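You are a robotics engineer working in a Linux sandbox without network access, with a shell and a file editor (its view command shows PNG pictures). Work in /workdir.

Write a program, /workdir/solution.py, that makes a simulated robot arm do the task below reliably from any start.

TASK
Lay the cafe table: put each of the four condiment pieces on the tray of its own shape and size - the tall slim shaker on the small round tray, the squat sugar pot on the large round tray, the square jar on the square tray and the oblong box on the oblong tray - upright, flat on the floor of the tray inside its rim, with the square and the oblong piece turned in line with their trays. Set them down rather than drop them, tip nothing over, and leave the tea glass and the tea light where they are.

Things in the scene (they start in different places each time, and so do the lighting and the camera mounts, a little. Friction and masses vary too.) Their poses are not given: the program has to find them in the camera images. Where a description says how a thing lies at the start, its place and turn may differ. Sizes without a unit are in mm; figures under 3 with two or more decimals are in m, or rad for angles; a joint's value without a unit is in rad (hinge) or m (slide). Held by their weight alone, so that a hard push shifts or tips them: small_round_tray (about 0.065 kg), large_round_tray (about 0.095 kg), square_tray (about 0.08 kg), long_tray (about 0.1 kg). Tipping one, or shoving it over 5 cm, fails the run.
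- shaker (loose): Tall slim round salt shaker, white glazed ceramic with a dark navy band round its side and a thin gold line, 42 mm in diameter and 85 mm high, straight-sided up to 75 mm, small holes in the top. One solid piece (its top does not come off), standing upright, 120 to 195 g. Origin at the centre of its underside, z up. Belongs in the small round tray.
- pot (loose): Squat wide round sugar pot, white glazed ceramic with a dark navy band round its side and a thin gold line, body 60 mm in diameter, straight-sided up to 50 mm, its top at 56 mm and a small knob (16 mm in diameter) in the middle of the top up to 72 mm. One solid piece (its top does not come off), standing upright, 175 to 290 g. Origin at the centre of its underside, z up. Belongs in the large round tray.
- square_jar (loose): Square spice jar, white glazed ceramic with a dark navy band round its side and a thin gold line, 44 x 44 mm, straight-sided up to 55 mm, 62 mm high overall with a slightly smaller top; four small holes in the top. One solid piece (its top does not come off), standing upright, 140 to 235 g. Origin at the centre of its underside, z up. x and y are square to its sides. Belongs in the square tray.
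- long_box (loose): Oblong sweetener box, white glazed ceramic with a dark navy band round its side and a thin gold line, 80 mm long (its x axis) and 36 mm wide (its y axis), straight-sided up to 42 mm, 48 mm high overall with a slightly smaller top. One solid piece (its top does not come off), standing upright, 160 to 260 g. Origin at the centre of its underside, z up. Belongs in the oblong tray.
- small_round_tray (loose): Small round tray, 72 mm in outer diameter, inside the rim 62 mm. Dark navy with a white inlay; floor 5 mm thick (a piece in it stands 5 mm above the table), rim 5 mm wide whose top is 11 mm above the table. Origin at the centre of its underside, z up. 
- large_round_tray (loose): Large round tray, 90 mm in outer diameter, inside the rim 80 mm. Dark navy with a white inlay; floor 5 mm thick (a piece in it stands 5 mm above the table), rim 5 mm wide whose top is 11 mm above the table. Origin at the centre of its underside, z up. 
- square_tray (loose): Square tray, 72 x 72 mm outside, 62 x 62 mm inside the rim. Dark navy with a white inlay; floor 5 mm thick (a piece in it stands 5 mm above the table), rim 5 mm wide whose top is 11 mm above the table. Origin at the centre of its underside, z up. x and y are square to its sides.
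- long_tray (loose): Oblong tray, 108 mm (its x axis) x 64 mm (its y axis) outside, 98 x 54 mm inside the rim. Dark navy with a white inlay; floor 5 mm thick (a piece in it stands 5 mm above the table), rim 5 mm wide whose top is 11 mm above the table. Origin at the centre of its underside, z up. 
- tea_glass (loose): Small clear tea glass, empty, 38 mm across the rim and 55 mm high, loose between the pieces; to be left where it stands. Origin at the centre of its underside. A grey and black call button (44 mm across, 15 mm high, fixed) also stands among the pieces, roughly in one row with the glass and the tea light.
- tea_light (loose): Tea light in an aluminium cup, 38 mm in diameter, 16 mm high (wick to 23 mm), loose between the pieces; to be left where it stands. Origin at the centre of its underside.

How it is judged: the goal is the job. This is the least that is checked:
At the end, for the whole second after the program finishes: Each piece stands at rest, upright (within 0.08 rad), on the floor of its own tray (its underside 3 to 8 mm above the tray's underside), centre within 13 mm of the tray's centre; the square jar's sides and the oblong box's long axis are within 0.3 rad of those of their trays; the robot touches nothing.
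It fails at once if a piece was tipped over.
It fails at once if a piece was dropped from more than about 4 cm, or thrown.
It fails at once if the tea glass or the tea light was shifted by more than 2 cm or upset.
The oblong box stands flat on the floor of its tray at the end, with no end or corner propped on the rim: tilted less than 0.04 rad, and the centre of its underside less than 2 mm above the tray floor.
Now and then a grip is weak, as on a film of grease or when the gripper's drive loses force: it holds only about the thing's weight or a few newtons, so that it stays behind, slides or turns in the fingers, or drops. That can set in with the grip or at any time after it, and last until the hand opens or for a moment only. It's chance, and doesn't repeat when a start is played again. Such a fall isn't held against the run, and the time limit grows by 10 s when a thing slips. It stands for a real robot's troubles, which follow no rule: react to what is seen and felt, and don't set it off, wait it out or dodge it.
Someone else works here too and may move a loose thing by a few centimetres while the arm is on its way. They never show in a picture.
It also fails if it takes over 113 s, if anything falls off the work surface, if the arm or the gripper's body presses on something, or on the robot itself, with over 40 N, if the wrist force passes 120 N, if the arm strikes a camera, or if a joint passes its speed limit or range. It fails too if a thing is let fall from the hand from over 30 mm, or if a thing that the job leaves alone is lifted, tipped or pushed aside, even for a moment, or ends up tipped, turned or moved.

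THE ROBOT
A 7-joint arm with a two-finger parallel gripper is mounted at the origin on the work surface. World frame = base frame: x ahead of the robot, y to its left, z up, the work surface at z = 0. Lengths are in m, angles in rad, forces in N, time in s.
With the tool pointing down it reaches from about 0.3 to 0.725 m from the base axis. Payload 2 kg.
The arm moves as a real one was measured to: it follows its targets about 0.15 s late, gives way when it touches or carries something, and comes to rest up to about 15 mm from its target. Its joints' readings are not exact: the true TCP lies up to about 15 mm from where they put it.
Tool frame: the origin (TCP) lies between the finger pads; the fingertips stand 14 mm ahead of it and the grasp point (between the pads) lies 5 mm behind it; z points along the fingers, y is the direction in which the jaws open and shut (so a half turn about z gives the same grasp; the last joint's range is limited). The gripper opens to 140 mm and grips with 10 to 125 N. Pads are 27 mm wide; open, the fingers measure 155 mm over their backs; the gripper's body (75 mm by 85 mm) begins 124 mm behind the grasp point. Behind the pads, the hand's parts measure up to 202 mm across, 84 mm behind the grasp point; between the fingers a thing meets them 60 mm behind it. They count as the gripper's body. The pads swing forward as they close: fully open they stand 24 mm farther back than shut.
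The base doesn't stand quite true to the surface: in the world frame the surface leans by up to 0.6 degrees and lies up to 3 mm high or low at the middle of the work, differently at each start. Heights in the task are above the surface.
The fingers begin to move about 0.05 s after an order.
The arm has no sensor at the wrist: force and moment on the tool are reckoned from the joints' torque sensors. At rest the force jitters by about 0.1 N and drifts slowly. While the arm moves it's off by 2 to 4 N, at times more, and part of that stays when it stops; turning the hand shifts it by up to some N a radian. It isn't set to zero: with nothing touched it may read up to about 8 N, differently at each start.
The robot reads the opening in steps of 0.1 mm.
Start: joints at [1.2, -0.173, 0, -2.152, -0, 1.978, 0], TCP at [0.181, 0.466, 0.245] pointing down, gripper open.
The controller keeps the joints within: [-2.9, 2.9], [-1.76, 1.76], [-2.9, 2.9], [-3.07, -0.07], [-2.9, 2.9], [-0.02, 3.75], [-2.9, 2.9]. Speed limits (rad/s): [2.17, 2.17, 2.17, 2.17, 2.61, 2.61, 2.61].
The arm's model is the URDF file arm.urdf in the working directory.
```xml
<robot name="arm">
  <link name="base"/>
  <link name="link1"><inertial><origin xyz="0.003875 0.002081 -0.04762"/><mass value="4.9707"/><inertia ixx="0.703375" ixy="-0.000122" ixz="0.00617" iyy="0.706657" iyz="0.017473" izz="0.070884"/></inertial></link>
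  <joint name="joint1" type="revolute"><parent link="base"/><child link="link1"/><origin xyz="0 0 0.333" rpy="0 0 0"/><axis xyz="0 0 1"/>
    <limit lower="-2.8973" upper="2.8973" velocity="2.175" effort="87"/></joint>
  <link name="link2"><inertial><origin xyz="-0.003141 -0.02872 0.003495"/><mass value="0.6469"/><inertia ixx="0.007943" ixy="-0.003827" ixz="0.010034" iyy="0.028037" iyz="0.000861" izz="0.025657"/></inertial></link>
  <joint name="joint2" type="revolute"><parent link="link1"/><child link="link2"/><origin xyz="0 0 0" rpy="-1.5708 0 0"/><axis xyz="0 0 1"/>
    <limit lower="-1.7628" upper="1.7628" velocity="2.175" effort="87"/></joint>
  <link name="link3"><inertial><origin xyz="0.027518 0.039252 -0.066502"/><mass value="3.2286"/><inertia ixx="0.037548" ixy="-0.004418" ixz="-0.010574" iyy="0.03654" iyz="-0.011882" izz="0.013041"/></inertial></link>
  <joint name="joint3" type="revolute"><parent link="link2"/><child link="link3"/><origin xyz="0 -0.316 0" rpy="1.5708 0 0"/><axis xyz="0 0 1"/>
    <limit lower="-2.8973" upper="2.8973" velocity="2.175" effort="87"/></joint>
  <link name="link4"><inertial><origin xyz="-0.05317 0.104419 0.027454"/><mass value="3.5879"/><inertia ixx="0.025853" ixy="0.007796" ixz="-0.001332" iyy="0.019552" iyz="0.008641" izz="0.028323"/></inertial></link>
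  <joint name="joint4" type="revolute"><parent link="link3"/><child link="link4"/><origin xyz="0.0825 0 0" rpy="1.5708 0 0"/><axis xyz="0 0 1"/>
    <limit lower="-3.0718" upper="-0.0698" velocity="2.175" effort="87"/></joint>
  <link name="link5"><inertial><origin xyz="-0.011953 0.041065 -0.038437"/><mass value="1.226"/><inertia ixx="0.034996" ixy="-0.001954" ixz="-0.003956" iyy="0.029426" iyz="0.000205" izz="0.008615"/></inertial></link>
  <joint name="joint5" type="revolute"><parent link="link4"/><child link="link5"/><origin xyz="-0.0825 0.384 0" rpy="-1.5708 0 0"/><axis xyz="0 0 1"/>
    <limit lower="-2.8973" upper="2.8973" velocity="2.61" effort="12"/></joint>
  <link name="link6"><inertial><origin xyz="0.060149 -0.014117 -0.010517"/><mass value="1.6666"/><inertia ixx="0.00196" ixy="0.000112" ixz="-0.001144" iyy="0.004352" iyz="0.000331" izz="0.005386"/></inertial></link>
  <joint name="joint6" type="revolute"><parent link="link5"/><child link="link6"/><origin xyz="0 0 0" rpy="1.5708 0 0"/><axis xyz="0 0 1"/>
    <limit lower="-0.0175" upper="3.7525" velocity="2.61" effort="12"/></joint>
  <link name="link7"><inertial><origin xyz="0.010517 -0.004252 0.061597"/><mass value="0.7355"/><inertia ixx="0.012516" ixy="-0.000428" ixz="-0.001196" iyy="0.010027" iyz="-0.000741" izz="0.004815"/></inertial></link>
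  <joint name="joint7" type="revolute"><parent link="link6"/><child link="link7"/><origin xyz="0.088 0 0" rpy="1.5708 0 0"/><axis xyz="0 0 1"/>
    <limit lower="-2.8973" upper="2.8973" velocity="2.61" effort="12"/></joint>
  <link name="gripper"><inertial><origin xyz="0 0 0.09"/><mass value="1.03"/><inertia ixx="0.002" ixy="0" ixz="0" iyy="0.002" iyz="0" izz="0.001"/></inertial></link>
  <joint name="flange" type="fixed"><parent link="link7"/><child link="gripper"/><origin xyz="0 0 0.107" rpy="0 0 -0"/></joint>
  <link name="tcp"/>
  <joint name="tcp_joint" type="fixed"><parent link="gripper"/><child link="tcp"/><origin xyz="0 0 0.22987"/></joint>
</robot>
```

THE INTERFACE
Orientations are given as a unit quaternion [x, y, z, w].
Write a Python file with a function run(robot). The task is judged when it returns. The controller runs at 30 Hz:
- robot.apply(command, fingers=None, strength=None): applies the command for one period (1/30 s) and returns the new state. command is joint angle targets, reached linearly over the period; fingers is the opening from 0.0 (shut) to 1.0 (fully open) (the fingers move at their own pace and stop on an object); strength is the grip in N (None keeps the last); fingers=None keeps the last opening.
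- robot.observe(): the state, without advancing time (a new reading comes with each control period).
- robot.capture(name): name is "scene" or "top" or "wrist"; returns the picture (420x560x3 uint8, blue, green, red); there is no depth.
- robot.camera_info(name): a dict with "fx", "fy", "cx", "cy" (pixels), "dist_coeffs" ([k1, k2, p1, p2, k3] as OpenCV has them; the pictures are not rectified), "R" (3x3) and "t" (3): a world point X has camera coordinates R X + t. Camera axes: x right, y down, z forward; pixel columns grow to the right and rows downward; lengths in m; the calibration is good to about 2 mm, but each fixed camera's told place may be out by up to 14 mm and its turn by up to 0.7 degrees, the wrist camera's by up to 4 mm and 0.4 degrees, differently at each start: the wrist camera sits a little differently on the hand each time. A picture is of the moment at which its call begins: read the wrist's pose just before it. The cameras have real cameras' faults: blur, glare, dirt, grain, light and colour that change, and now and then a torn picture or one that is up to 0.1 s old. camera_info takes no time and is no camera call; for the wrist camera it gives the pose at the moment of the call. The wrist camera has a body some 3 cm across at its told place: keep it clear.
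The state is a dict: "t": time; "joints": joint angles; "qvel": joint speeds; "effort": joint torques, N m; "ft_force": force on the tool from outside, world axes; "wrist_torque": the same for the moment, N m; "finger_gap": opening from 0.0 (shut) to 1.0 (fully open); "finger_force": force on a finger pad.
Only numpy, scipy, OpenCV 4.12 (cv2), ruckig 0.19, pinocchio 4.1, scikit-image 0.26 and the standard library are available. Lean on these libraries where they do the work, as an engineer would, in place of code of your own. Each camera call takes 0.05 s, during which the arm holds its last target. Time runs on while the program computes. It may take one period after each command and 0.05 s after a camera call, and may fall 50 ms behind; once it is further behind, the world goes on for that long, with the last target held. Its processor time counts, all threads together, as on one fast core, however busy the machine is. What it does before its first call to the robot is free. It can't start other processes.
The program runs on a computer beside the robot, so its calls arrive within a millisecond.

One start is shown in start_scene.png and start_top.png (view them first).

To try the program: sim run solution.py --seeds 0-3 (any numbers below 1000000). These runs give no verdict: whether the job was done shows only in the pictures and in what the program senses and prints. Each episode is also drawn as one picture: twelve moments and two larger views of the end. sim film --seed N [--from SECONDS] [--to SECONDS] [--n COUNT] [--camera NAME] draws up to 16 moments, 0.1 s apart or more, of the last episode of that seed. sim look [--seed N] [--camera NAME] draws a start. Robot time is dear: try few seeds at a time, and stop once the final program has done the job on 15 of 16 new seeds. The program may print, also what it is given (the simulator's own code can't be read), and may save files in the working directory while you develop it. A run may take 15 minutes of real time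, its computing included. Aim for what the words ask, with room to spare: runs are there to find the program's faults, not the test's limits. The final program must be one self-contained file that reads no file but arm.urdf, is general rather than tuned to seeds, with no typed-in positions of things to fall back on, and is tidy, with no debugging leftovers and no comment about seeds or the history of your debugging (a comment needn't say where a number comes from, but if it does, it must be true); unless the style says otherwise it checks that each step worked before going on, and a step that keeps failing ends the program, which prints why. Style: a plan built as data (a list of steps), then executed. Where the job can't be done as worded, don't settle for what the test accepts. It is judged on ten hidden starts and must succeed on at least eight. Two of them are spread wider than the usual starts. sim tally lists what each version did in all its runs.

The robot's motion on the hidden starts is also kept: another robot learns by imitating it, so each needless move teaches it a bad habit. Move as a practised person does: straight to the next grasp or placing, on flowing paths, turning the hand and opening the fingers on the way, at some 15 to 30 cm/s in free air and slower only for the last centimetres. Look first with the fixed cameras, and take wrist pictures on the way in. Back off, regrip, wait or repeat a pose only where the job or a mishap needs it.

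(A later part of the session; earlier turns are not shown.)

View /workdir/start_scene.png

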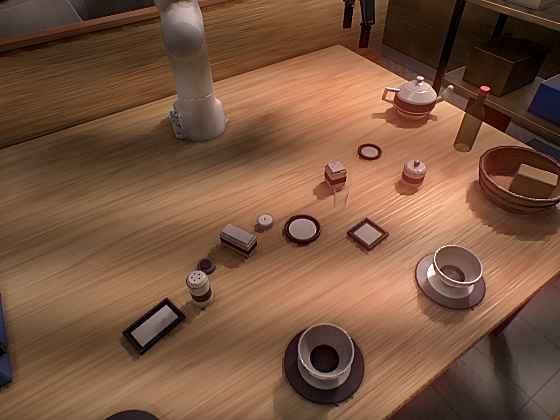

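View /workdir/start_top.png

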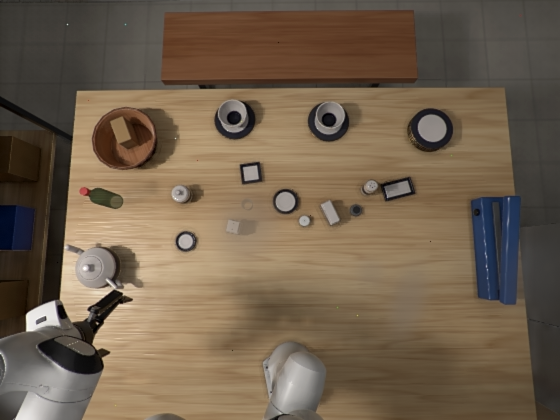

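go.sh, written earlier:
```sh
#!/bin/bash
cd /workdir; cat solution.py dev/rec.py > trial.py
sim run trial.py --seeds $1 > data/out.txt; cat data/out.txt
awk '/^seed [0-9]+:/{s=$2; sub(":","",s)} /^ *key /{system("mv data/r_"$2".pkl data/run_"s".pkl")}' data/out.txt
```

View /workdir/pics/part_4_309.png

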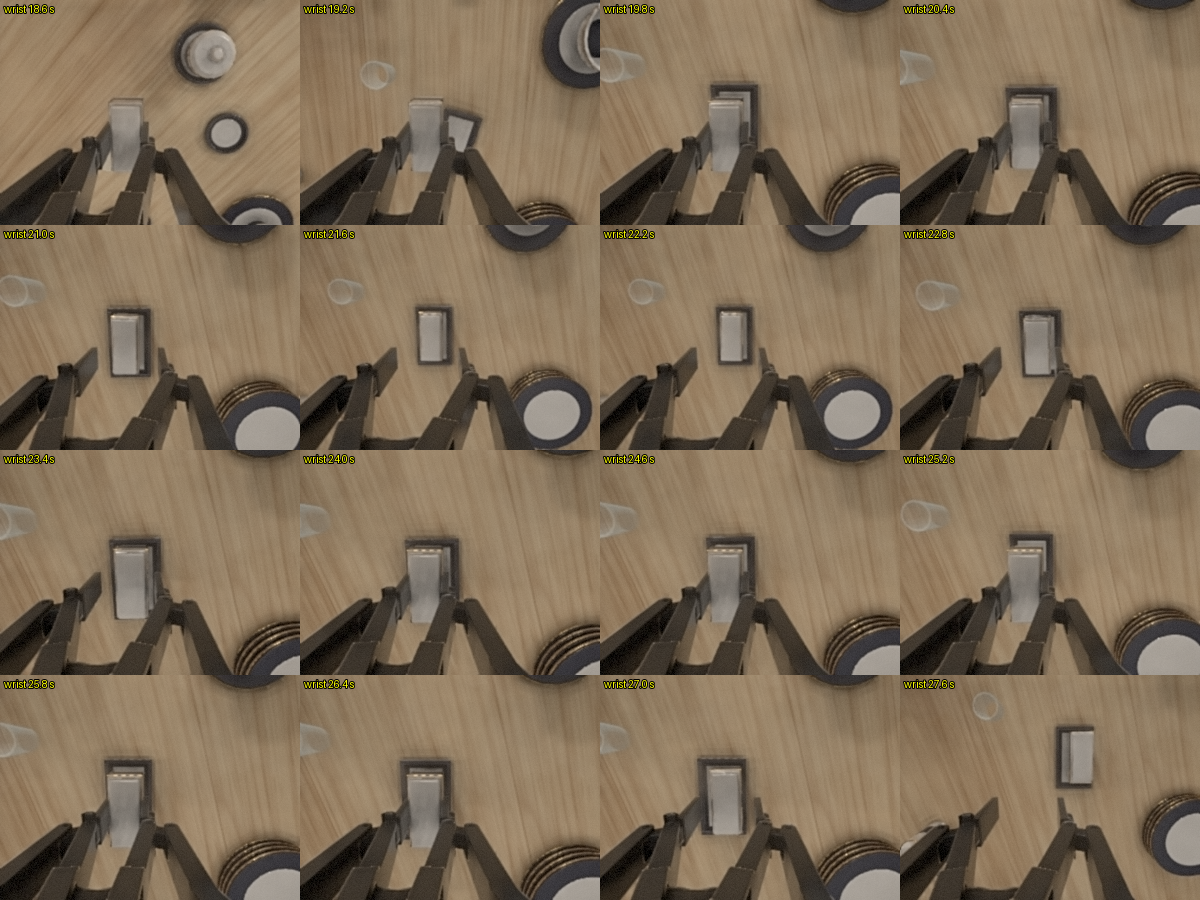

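```bash
cd /workdir && sim run solution.py --seeds 312-315; sim tally | tail -5; grep -n "dbg\|seed" solution.py; wc -l solution.py
```

```text
seed 312: ran (29.16 s, 0.86 s of it while the program computed)
  peaks (forces smoothed over 0.04 s; joint_speed as a share of its limit): {'wrist_N': 9.19, 'joint_speed': 0.61}; upsets: ['shaker was moved 31 mm at 1.9 s']
  printed:
    12.4 s, place: the long_box is no longer over its place
    The table is laid after 27.6 s
seed 313: ran (29.64 s, 1.14 s of it while the program computed)
  peaks (forces smoothed over 0.04 s; joint_speed as a share of its limit): {'wrist_N': 8.93, 'joint_speed': 0.52}; upsets: ['shaker was moved 16 mm at 5.8 s']
  printed:
    The table is laid after 28.1 s
seed 314: ran (26.52 s, 0.75 s of it while the program computed)
  peaks (forces smoothed over 0.04 s; joint_speed as a share of its limit): {'wrist_N': 8.6, 'joint_speed': 0.57}; upsets: ['shaker was moved 18 mm at 4.7 s']
  printed:
    The table is laid after 25.0 s
seed 315: ran (29.64 s, 1.34 s of it while the program computed)
  peaks (forces smoothed over 0.04 s; joint_speed as a share of its limit): {'wrist_N': 7.55, 'joint_speed': 0.69}
  printed:
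    The table is laid after 28.0 s
seed 312 drawn, picture: /workdir/pics/film_85_312.png
seed 313 drawn, picture: /workdir/pics/film_85_313.png
seed 314 drawn, picture: /workdir/pics/film_85_314.png
seed 315 drawn, picture: /workdir/pics/film_85_315.png
4 run
version 11, solution.py: 16 runs, on seeds 100-115; peak wrist force 13 N, highest fall 0 mm, largest shift of a thing to be left alone 0 mm
version 12, trial.py: 2 runs, on seeds 17,113; peak wrist force 10 N, highest fall 0 mm, largest shift of a thing to be left alone 0 mm
version 13, solution.py: 8 runs, on seeds 200-207; peak wrist force 14 N, highest fall 16 mm, largest shift of a thing to be left alone 0 mm
version 14, trial.py: 1 runs, on seeds 207; peak wrist force 10 N, highest fall 0 mm, largest shift of a thing to be left alone 0 mm
version 15, solution.py as it stands: 16 runs, on seeds 300-315; peak wrist force 12 N, highest fall 11 mm, largest shift of a thing to be left alone 0 mm
1140 solution.py
```

View /workdir/pics/film_85_312.png

View /workdir/pics/film_85_313.png

View /workdir/pics/film_85_314.png

View /workdir/pics/film_85_315.png

```bash
cd /workdir && sim film --seed 312 --from 11.4 --to 15.3 --n 16 --camera wrist
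```

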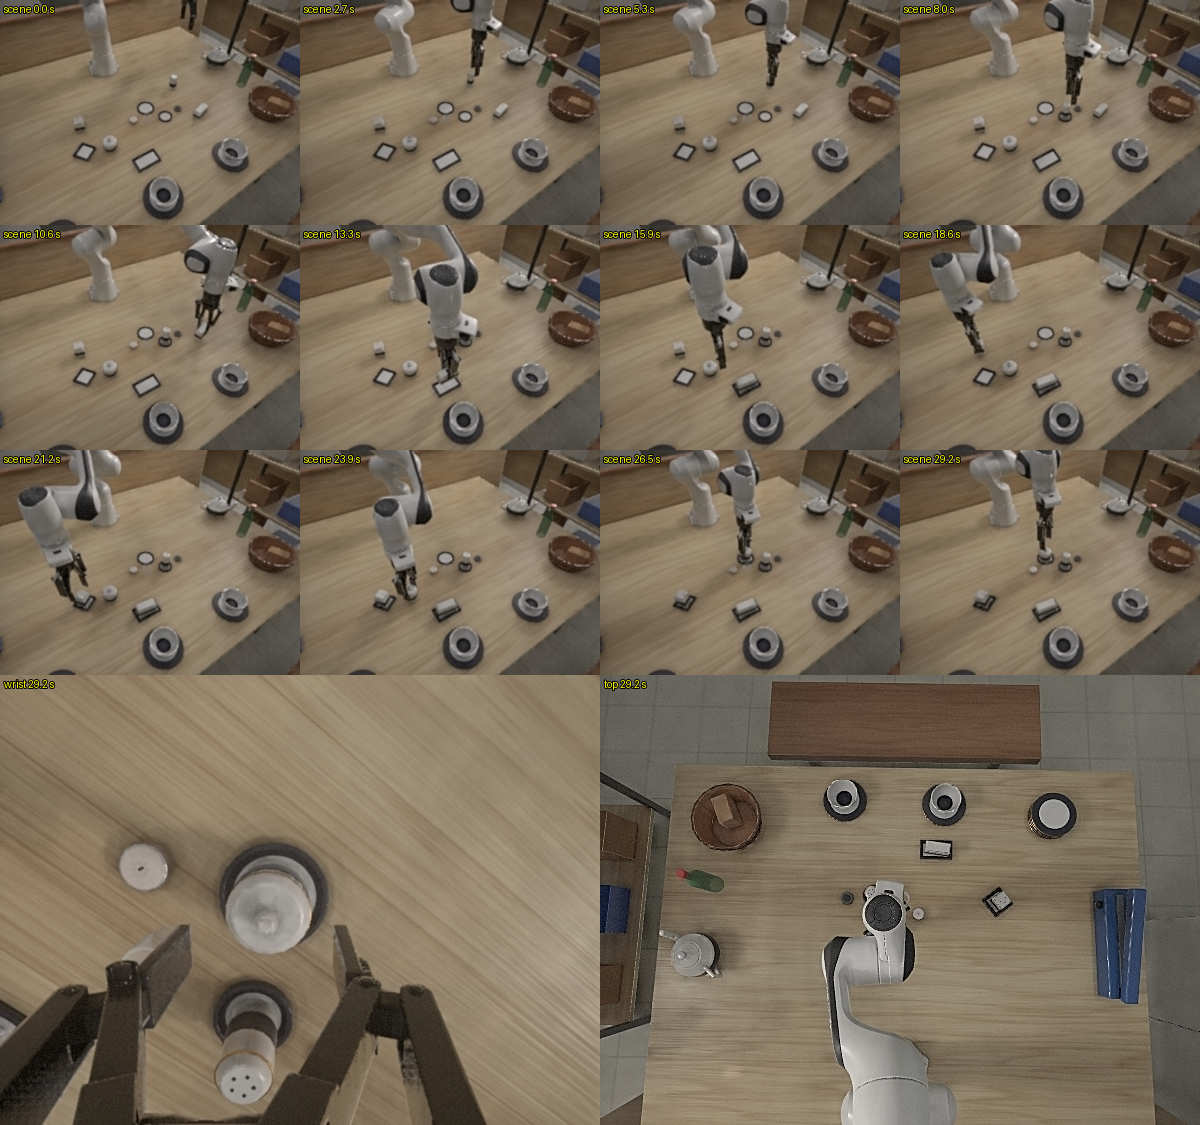

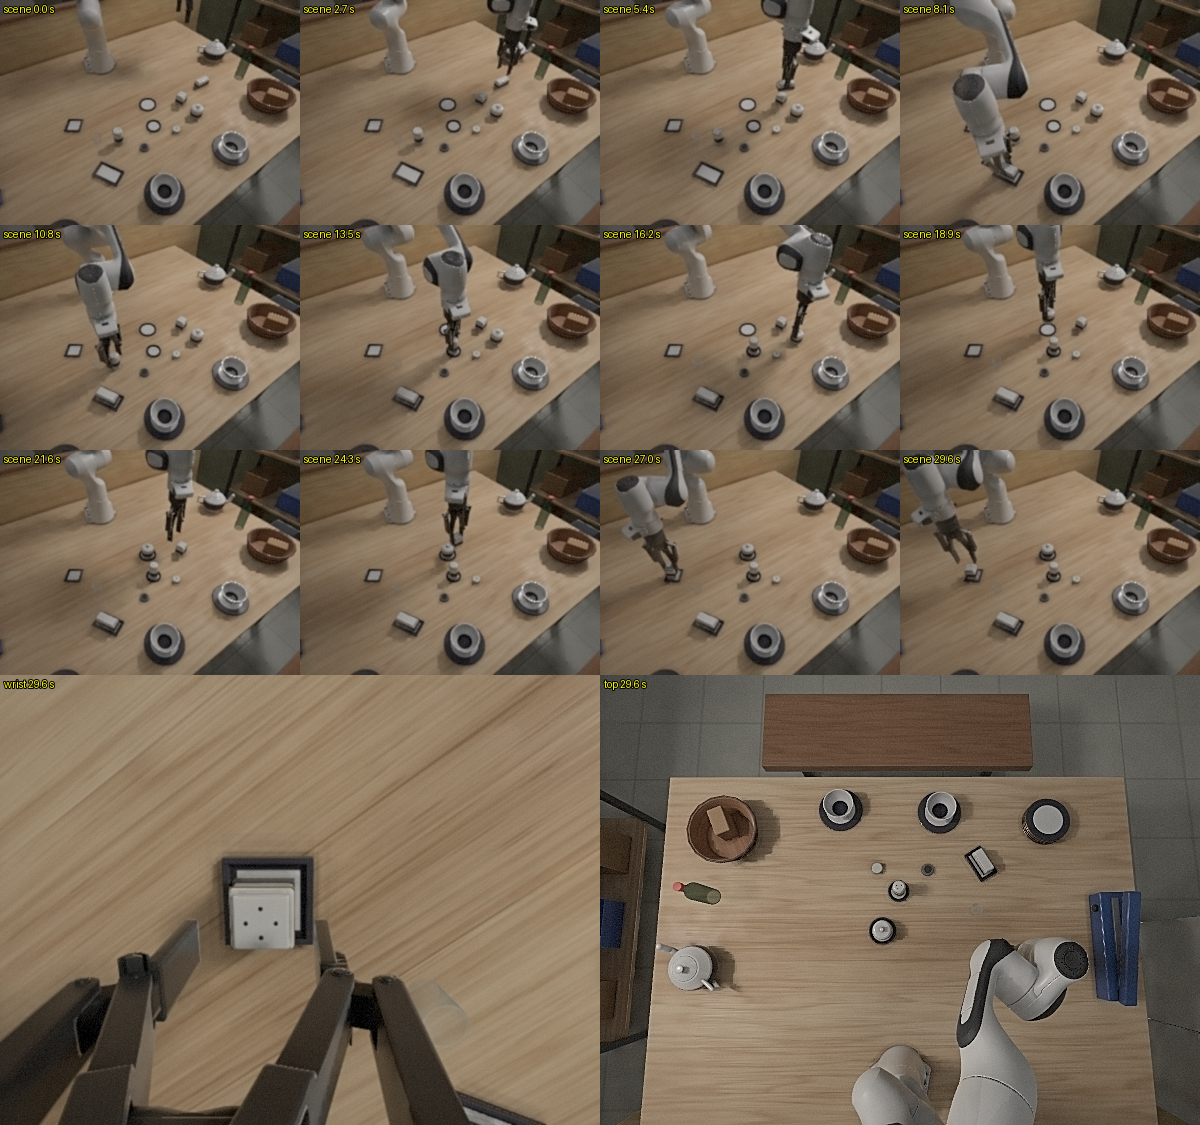

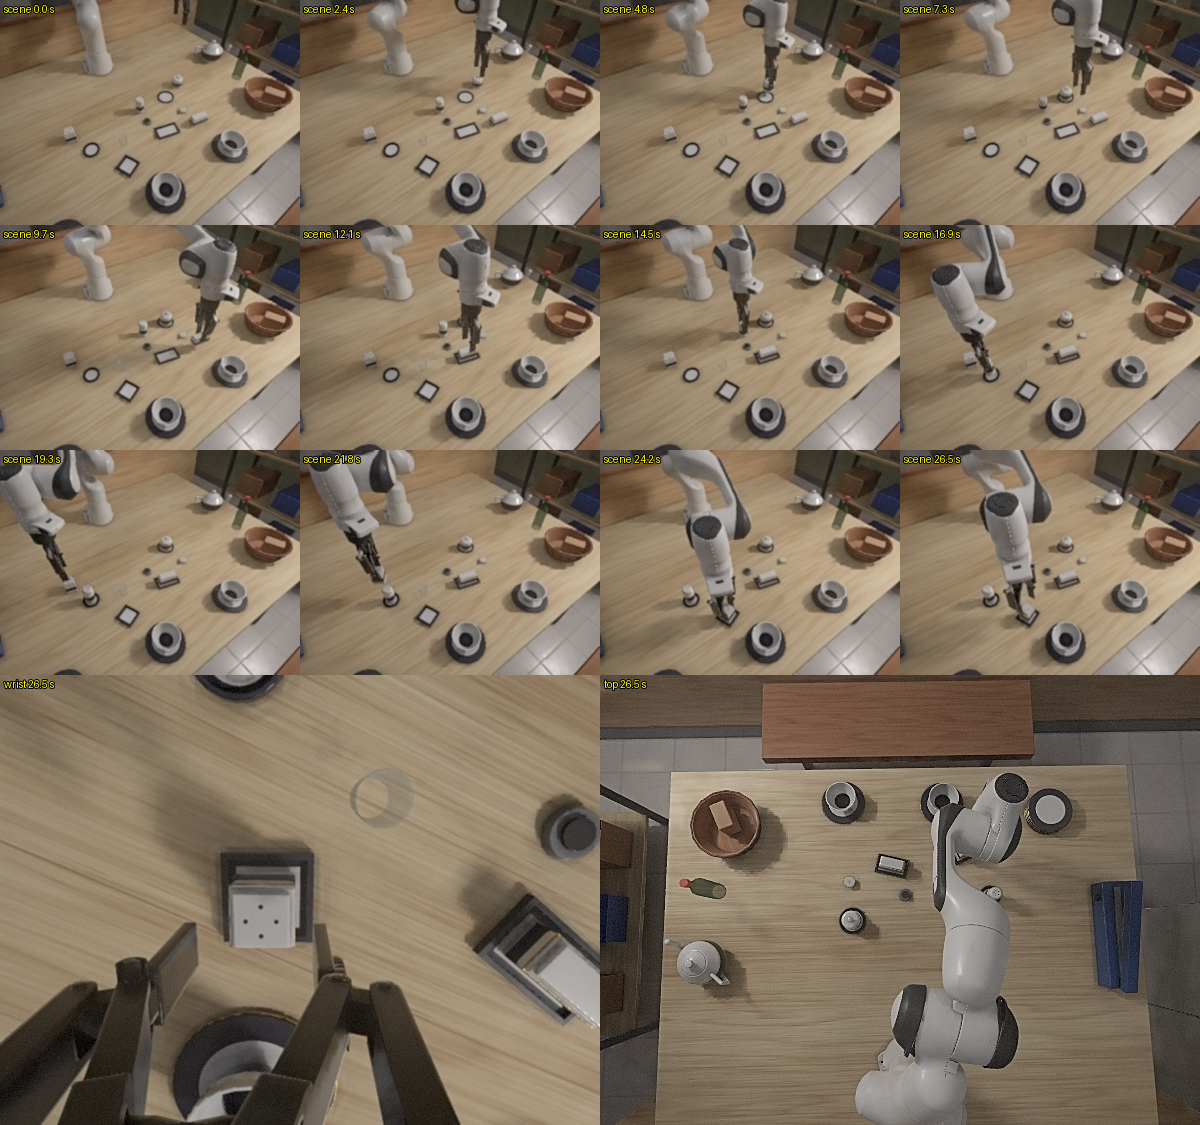

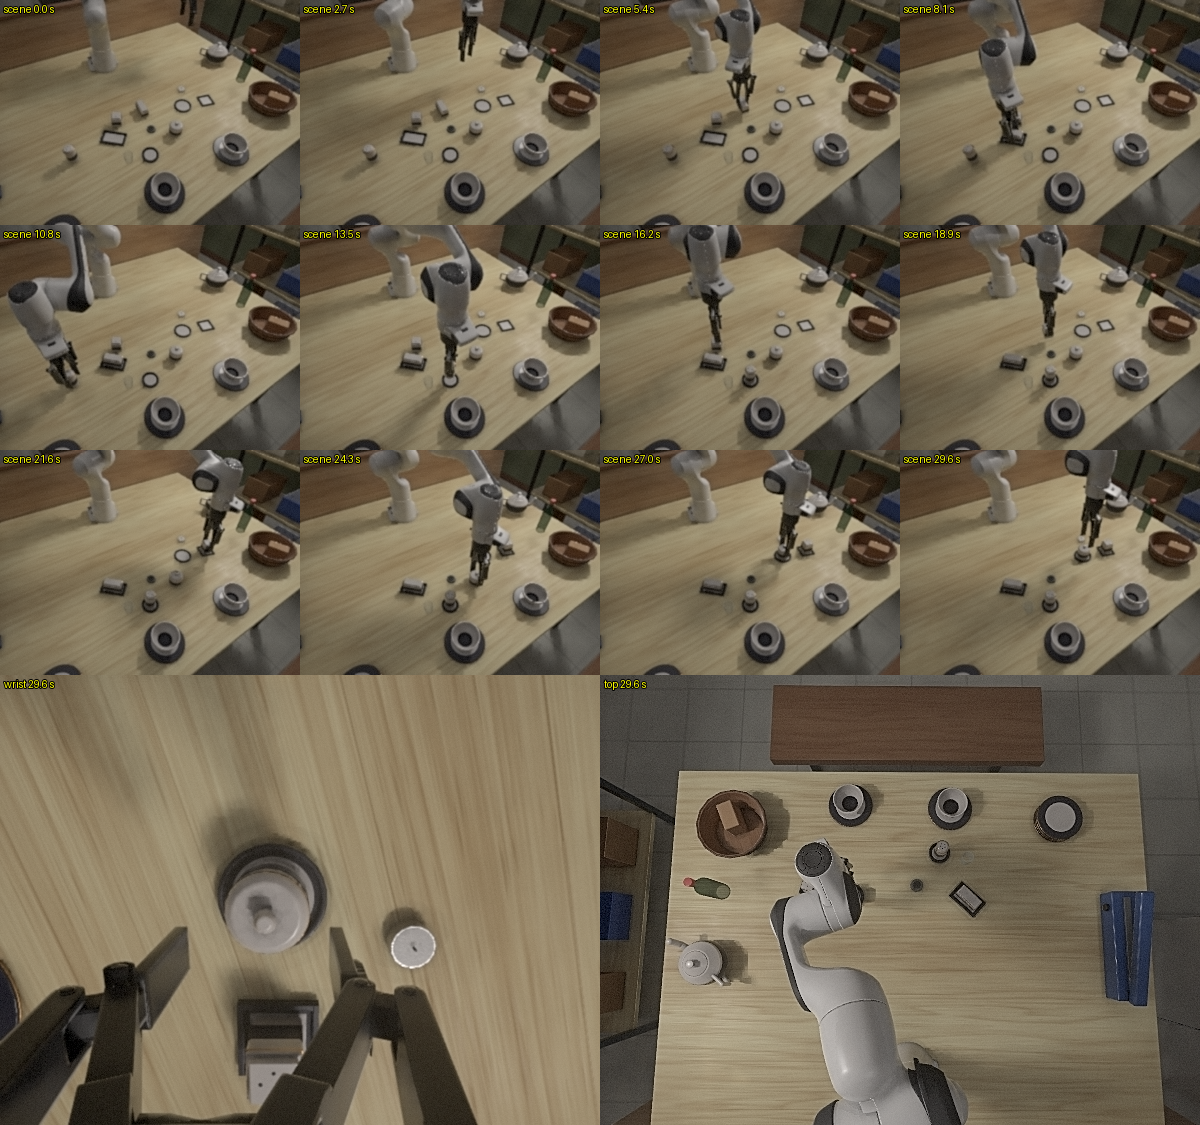

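```text
picture: /workdir/pics/part_5_312.png
```

View /workdir/pics/part_5_312.png

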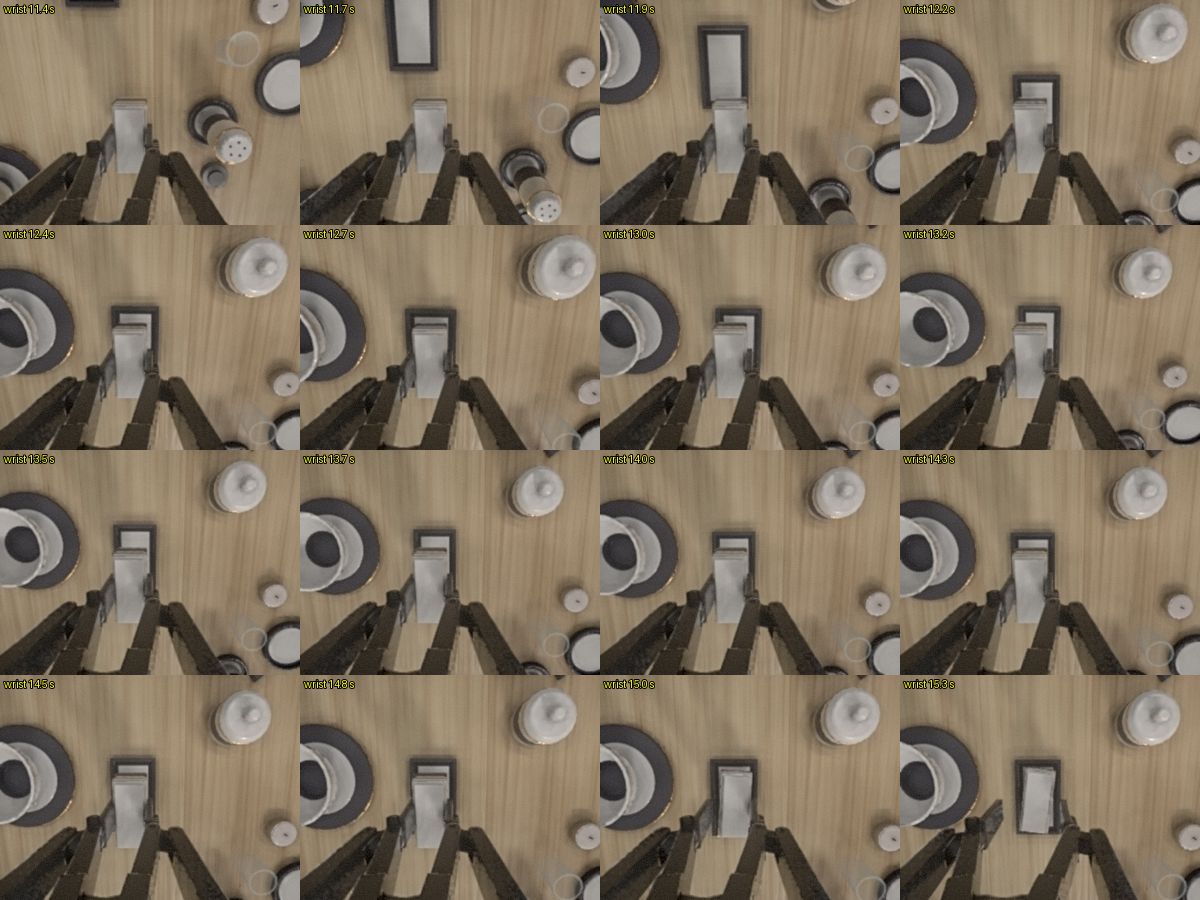

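```bash
cd /workdir && cp solution.py dev/solution_v15.py && cat >> dev/rec.py <<'E'
_upd=Table.update
def _update(self,view,focus):
    r=_upd(self,view,focus); dbg('map',focus,self.poses[focus].translation*1000,self.drift*1000,list(r)); return r
Table.update=_update
E
dev/go.sh 312; dev/go.sh 309; python3 dev/an.py 312 sight,map,held 10.5 15.5; echo; python3 dev/an.py 309 sight,map,held,check 15 22 | grep long
```

```text
seed 312: ran (27.7 s, 0.87 s of it while the program computed)
  peaks (forces smoothed over 0.04 s; joint_speed as a share of its limit): {'wrist_N': 9.39, 'joint_speed': 0.61}; upsets: ['shaker was moved 31 mm at 1.8 s']
  printed:
    The table is laid after 25.9 s
    key 88288
seed 312 drawn, picture: /workdir/pics/film_86_312.png
1 run
seed 309: ran (33.17 s, 1.46 s of it while the program computed)
  peaks (forces smoothed over 0.04 s; joint_speed as a share of its limit): {'wrist_N': 7.31, 'joint_speed': 0.5}
  printed:
    18.8 s, check: the long_box does not stand inside its tray
    The table is laid after 31.3 s
    key 77613
seed 309 drawn, picture: /workdir/pics/film_87_309.png
1 run
10.55 held  long_box          s0.63 f0.63 v1.00 [ 1.3 -3.9 35. ] d [-0.5 -0.5 -0.3] [ 0.  -0.6 -0.5] tilt 1.6
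10.55 map long_tray [ 684.4 -118.8    2. ] [14.2 -4.   2. ] []
10.83 held  long_box          s0.64 f0.64 v1.00 [ 1.3 -4.7 34. ] d [-0.5 -1.3 -1.3] [ 0.  -0.1 -0.9] tilt 1.1
10.83 map long_tray [ 684.4 -118.8    2. ] [14.2 -4.   2. ] []
11.12 held  long_box          s0.65 f0.65 v1.00 [ 1.5 -5.  34.1] d [-0.4 -1.6 -1.2] [ 0.   0.1 -0.9] tilt 0.9
11.12 map long_tray [ 684.4 -118.8    2. ] [14.2 -4.   2. ] []
11.40 held  long_box          s0.68 f0.68 v1.00 [ 1.6 -4.9 34.4] d [-0.2 -1.5 -0.9] [ 0.   0.4 -0.9] tilt 0.7
11.40 map long_tray [ 684.4 -118.8    2. ] [14.2 -4.   2. ] []
11.68 held  long_box          s0.64 f0.64 v1.00 [ 1.3 -5.1 33.8] d [-0.5 -1.7 -1.5] [ 0.  -0.1 -0.8] tilt 1.2
11.68 sight long_tray         s0.93 f0.93 v0.90 [ 679.2 -124.1    7.8] d [-5.3 -5.4  5.8] [-0.   0.   0.8]
11.68 map long_tray [ 684.4 -118.8    2. ] [14.2 -4.   2. ] []
11.97 held  long_box          s0.53 f0.53 v1.00 [ 0.7 -5.8 33.8] d [-1.1 -2.4 -1.5] [ 0.  -1.4  0.6] tilt 2.4
11.97 sight long_tray         s0.94 f0.94 v0.55 [ 677.9 -124.     5. ] d [-6.5 -5.2  2.9] [0.  0.  0.3]
11.97 sight pot               s0.89 f0.89 v0.70 [ 539.8 -223.     5.3] d [-7.4 -6.6  3.3] [0. 0. 0.]
11.97 map long_tray [ 678.1 -123.6    3. ] [ 7.8 -9.3  3.1] ['long_tray']
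12.25 held  long_box          s0.51 f0.51 v1.00 [ 0.8 -5.5 34.2] d [-1.  -2.  -1.1] [-0.  -0.8  0.1] tilt 1.8
12.25 sight long_tray         s0.96 f0.96 v0.45 [ 677.3 -122.3    4.6] d [-0.8  1.3  1.5] [ 0.   0.  -0.1]
12.25 sight pot               s0.93 f0.93 v1.00 [ 539.7 -222.2    6.6] d [-1.  -0.5  3.6] [-0.  0.  0.]
12.25 map long_tray [ 677.3 -122.1    3.7] [ 6.8 -8.9  3.8] ['long_tray', 'pot']
14.18 sight pot               s0.91 f0.91 v1.00 [ 540.  -221.4    7.8] d [1.8 1.  4. ] [ 0.  0. -0.]
14.18 sight large_round_tray  s0.95 f0.95 v0.93 [413.7  34.8  -3.3] d [-2.3  7.9 -7.1] [-0. -0. -0.]
14.18 map square_jar [ 369.9 -295.5    5.2] [ 8.6 -7.9  5.2] ['pot']
14.47 sight square_jar        s0.83 f0.83 v0.80 [ 364.5 -296.3    4.8] d [-5.4 -0.8 -0.4] [-0.  -0.  -0.8]
14.47 sight square_tray       s0.89 f0.89 v0.95 [ 501.5 -325.7    8.7] d [-3.   0.1  3.5] [0.  0.  0.4]
14.47 sight pot               s0.88 f0.88 v1.00 [ 539.  -220.6    7.1] d [-0.9  0.6  1.9] [ 0. -0.  0.]
14.47 map square_jar [ 365.  -296.2    6.1] [ 5.6 -7.8  6. ] ['square_jar', 'square_tray', 'pot']
14.75 sight square_jar        s0.84 f0.84 v1.00 [ 366.7 -294.5    6.9] d [1.7 1.7 0.8] [-0. -0.  1.]
14.75 sight square_tray       s0.89 f0.89 v1.00 [ 501.1 -325.6    3.5] d [-0.6  0.5 -2.6] [-0.   0.  -0.2]
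14.75 sight pot               s0.88 f0.88 v0.43 [ 540.2 -218.     5.4] d [ 1.   2.3 -0.6] [-0.  0. -0.]
14.75 map square_jar [ 366.5 -294.4    5.5] [ 6.6 -6.2  5.5] ['square_jar', 'square_tray', 'pot']
15.03 sight square_jar        s0.89 f0.89 v1.00 [ 367.  -293.7    6.7] d [0.6 0.7 1.2] [ 0.  -0.   2.6]
15.03 sight square_tray       s0.88 f0.88 v1.00 [ 501.9 -323.4    3.8] d [ 1.3  2.1 -1.7] [-0.  -0.   0.4]
15.03 sight pot               s0.11 f0.11 v0.02 [ 531.6 -214.7    5.5] d [-8.6  3.3 -0. ] [ 0.  0. -0.]
15.03 map square_jar [ 367.1 -293.4    5.1] [ 7.6 -4.7  5.1] ['square_jar', 'square_tray']
15.32 sight square_jar        s0.89 f0.89 v1.00 [ 367.5 -292.     4.8] d [ 0.3  1.4 -0.4] [-0.   0.  -1.4]
15.32 sight square_tray       s0.91 f0.91 v0.88 [ 503.6 -321.5    1.3] d [ 2.3  2.  -3.9] [-0.   0.  -0.1]
15.32 sight pot               s0.00 f0.00 v0.00 [ 541.1 -216.6    5.1] d [0. 0. 0.] [0. 0. 0.]
15.32 map square_jar [ 367.6 -291.8    4.1] [ 8.9 -3.   4.1] ['square_jar', 'square_tray']

15.01 held  long_box          s0.70 f0.70 v1.00 [-0.2 -0.6 37. ] d [ 0.8 -0.8  2.7] [ 0.  -0.5 -1.2] tilt 0.6
15.43 held  long_box          s0.69 f0.69 v1.00 [-0.1 -0.4 37.6] d [0.2 0.2 0.6] [ 0.   0.  -0.1] tilt 0.6
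15.71 held  long_box          s0.70 f0.70 v1.00 [ 0.3 -0.1 38.3] d [0.5 0.5 1.4] [0.  0.2 0.3] tilt 0.4
15.71 map long_tray [ 641.  -314.3    0.7] [-11.3  -3.6   0.7] ['small_round_tray']
15.99 held  long_box          s0.65 f0.65 v1.00 [ 0.5 -0.  38.2] d [0.7 0.6 1.2] [0.  0.5 0.2] tilt 0.1
15.99 map long_tray [ 641.  -314.3    0.7] [-11.3  -3.6   0.7] []
16.27 held  long_box          s0.65 f0.65 v1.00 [ 1.1  0.1 38.5] d [1.3 0.7 1.5] [0.  1.2 0.5] tilt -0.6
16.27 sight long_tray         s0.19 f0.19 v0.07 [ 628.9 -313.5    0.6] d [-12.2   0.8  -0.2] [-0.   0.   4.3]
16.27 map long_tray [ 635.8 -318.     1. ] [-16.5  -7.3   1. ] ['small_round_tray']
16.56 held  long_box          s0.62 f0.62 v1.00 [ 0.7  0.7 37.3] d [1.  1.3 0.4] [0.  1.1 0.7] tilt -0.5
16.56 sight long_tray         s0.64 f0.64 v0.24 [ 631.1 -316.7    1.4] d [-4.7  1.3  0.4] [-0.   0.   2.2]
16.56 map long_tray [ 631.1 -316.8    1.1] [-21.2  -6.    1.1] ['long_tray']
16.84 held  long_box          s0.47 f0.47 v1.00 [ 0.4  0.3 37.3] d [0.6 0.9 0.3] [0.  0.6 0.8] tilt 0.0
16.84 sight long_tray         s0.91 f0.91 v0.45 [ 629.5 -319.4   -0.1] d [-1.6 -2.6 -1.2] [-0.   0.  -2.6]
16.84 map long_tray [ 629.6 -319.2    0.7] [-22.9  -8.6   0.7] ['long_tray']
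17.12 held  long_box          s0.54 f0.54 v1.00 [ 4.1  5.2 60.3] d [-1.1  5.8 -2.9] [ 0.  -0.5  0.3] tilt 0.9
17.12 sight long_tray         s0.93 f0.93 v0.43 [ 629.8 -318.7   -0.9] d [ 0.1  0.5 -1.6] [-0.   0.   0.1]
17.12 map long_tray [ 629.9 -318.4    0.1] [-22.7  -8.1   0.2] ['long_tray']
18.61 check long_box          s0.75 f0.75 v1.00 [ 632.  -309.1    5.5] d [2.  8.2 0.4] [-0.   0.  -1.4]
18.69 check long_box          s0.76 f0.76 v1.00 [ 632.2 -308.8    6.5] d [2.3 8.4 1.4] [-0.   0.  -1.5]
18.77 check long_box          s0.73 f0.73 v1.00 [ 631.7 -309.5    5.7] d [1.8 7.8 0.5] [-0.  0. -1.]
20.32 sight long_box          s0.81 f0.81 v1.00 [ 628.4 -312.7    1.2] d [ 0.2 -2.4  0.6] [-0.   0.  -0.4]
20.32 sight long_tray         s0.96 f0.96 v0.65 [ 628.4 -320.2   -2.2] d [-1.5 -1.8 -2.3] [ 0.   0.  -0.4]
20.32 map long_box [ 628.3 -312.9    0.1] [-23.4 -10.1  -0.4] ['long_box', 'long_tray']
20.60 sight long_box          s0.66 f0.66 v1.00 [ 629.6 -312.     2.3] d [1.3 0.9 2.2] [-0.  0. -0.]
20.60 sight long_tray         s0.96 f0.96 v0.57 [ 628.5 -320.3   -3. ] d [-0.2 -0.5 -2.6] [ 0.   0.  -0.1]
20.60 map long_box [ 629.2 -312.7   -0.4] [-22.8  -9.9  -0.9] ['long_box', 'long_tray']
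20.88 sight long_box          s0.55 f0.55 v1.00 [ 631.  -311.     3.4] d [1.8 1.6 3.8] [-0.   0.  -0.4]
20.88 sight long_box          s0.57 f0.57 v1.00 [ 630.5 -311.9    2.3] d [1.3 0.8 2.7] [-0.   0.  -0.4]
20.88 sight long_tray         s0.94 f0.94 v0.49 [ 629.2 -319.1   -2. ] d [ 0.5  0.7 -1. ] [0. 0. 0.]
20.88 map long_box [ 629.7 -311.9   -0.8] [-22.3  -9.2  -1.3] ['long_tray']
21.17 sight long_box          s0.71 f0.71 v0.98 [ 630.8 -309.9    3.2] d [1.1 2.  4. ] [-0.   0.  -0.1]
21.17 sight long_tray         s0.95 f0.95 v0.40 [ 630.  -318.3   -1.3] d [0.6 0.6 0. ] [-0.   0.   0.2]
21.17 map long_box [ 630.  -311.1   -0.5] [-21.5  -7.9  -1. ] ['long_box', 'long_tray']
```

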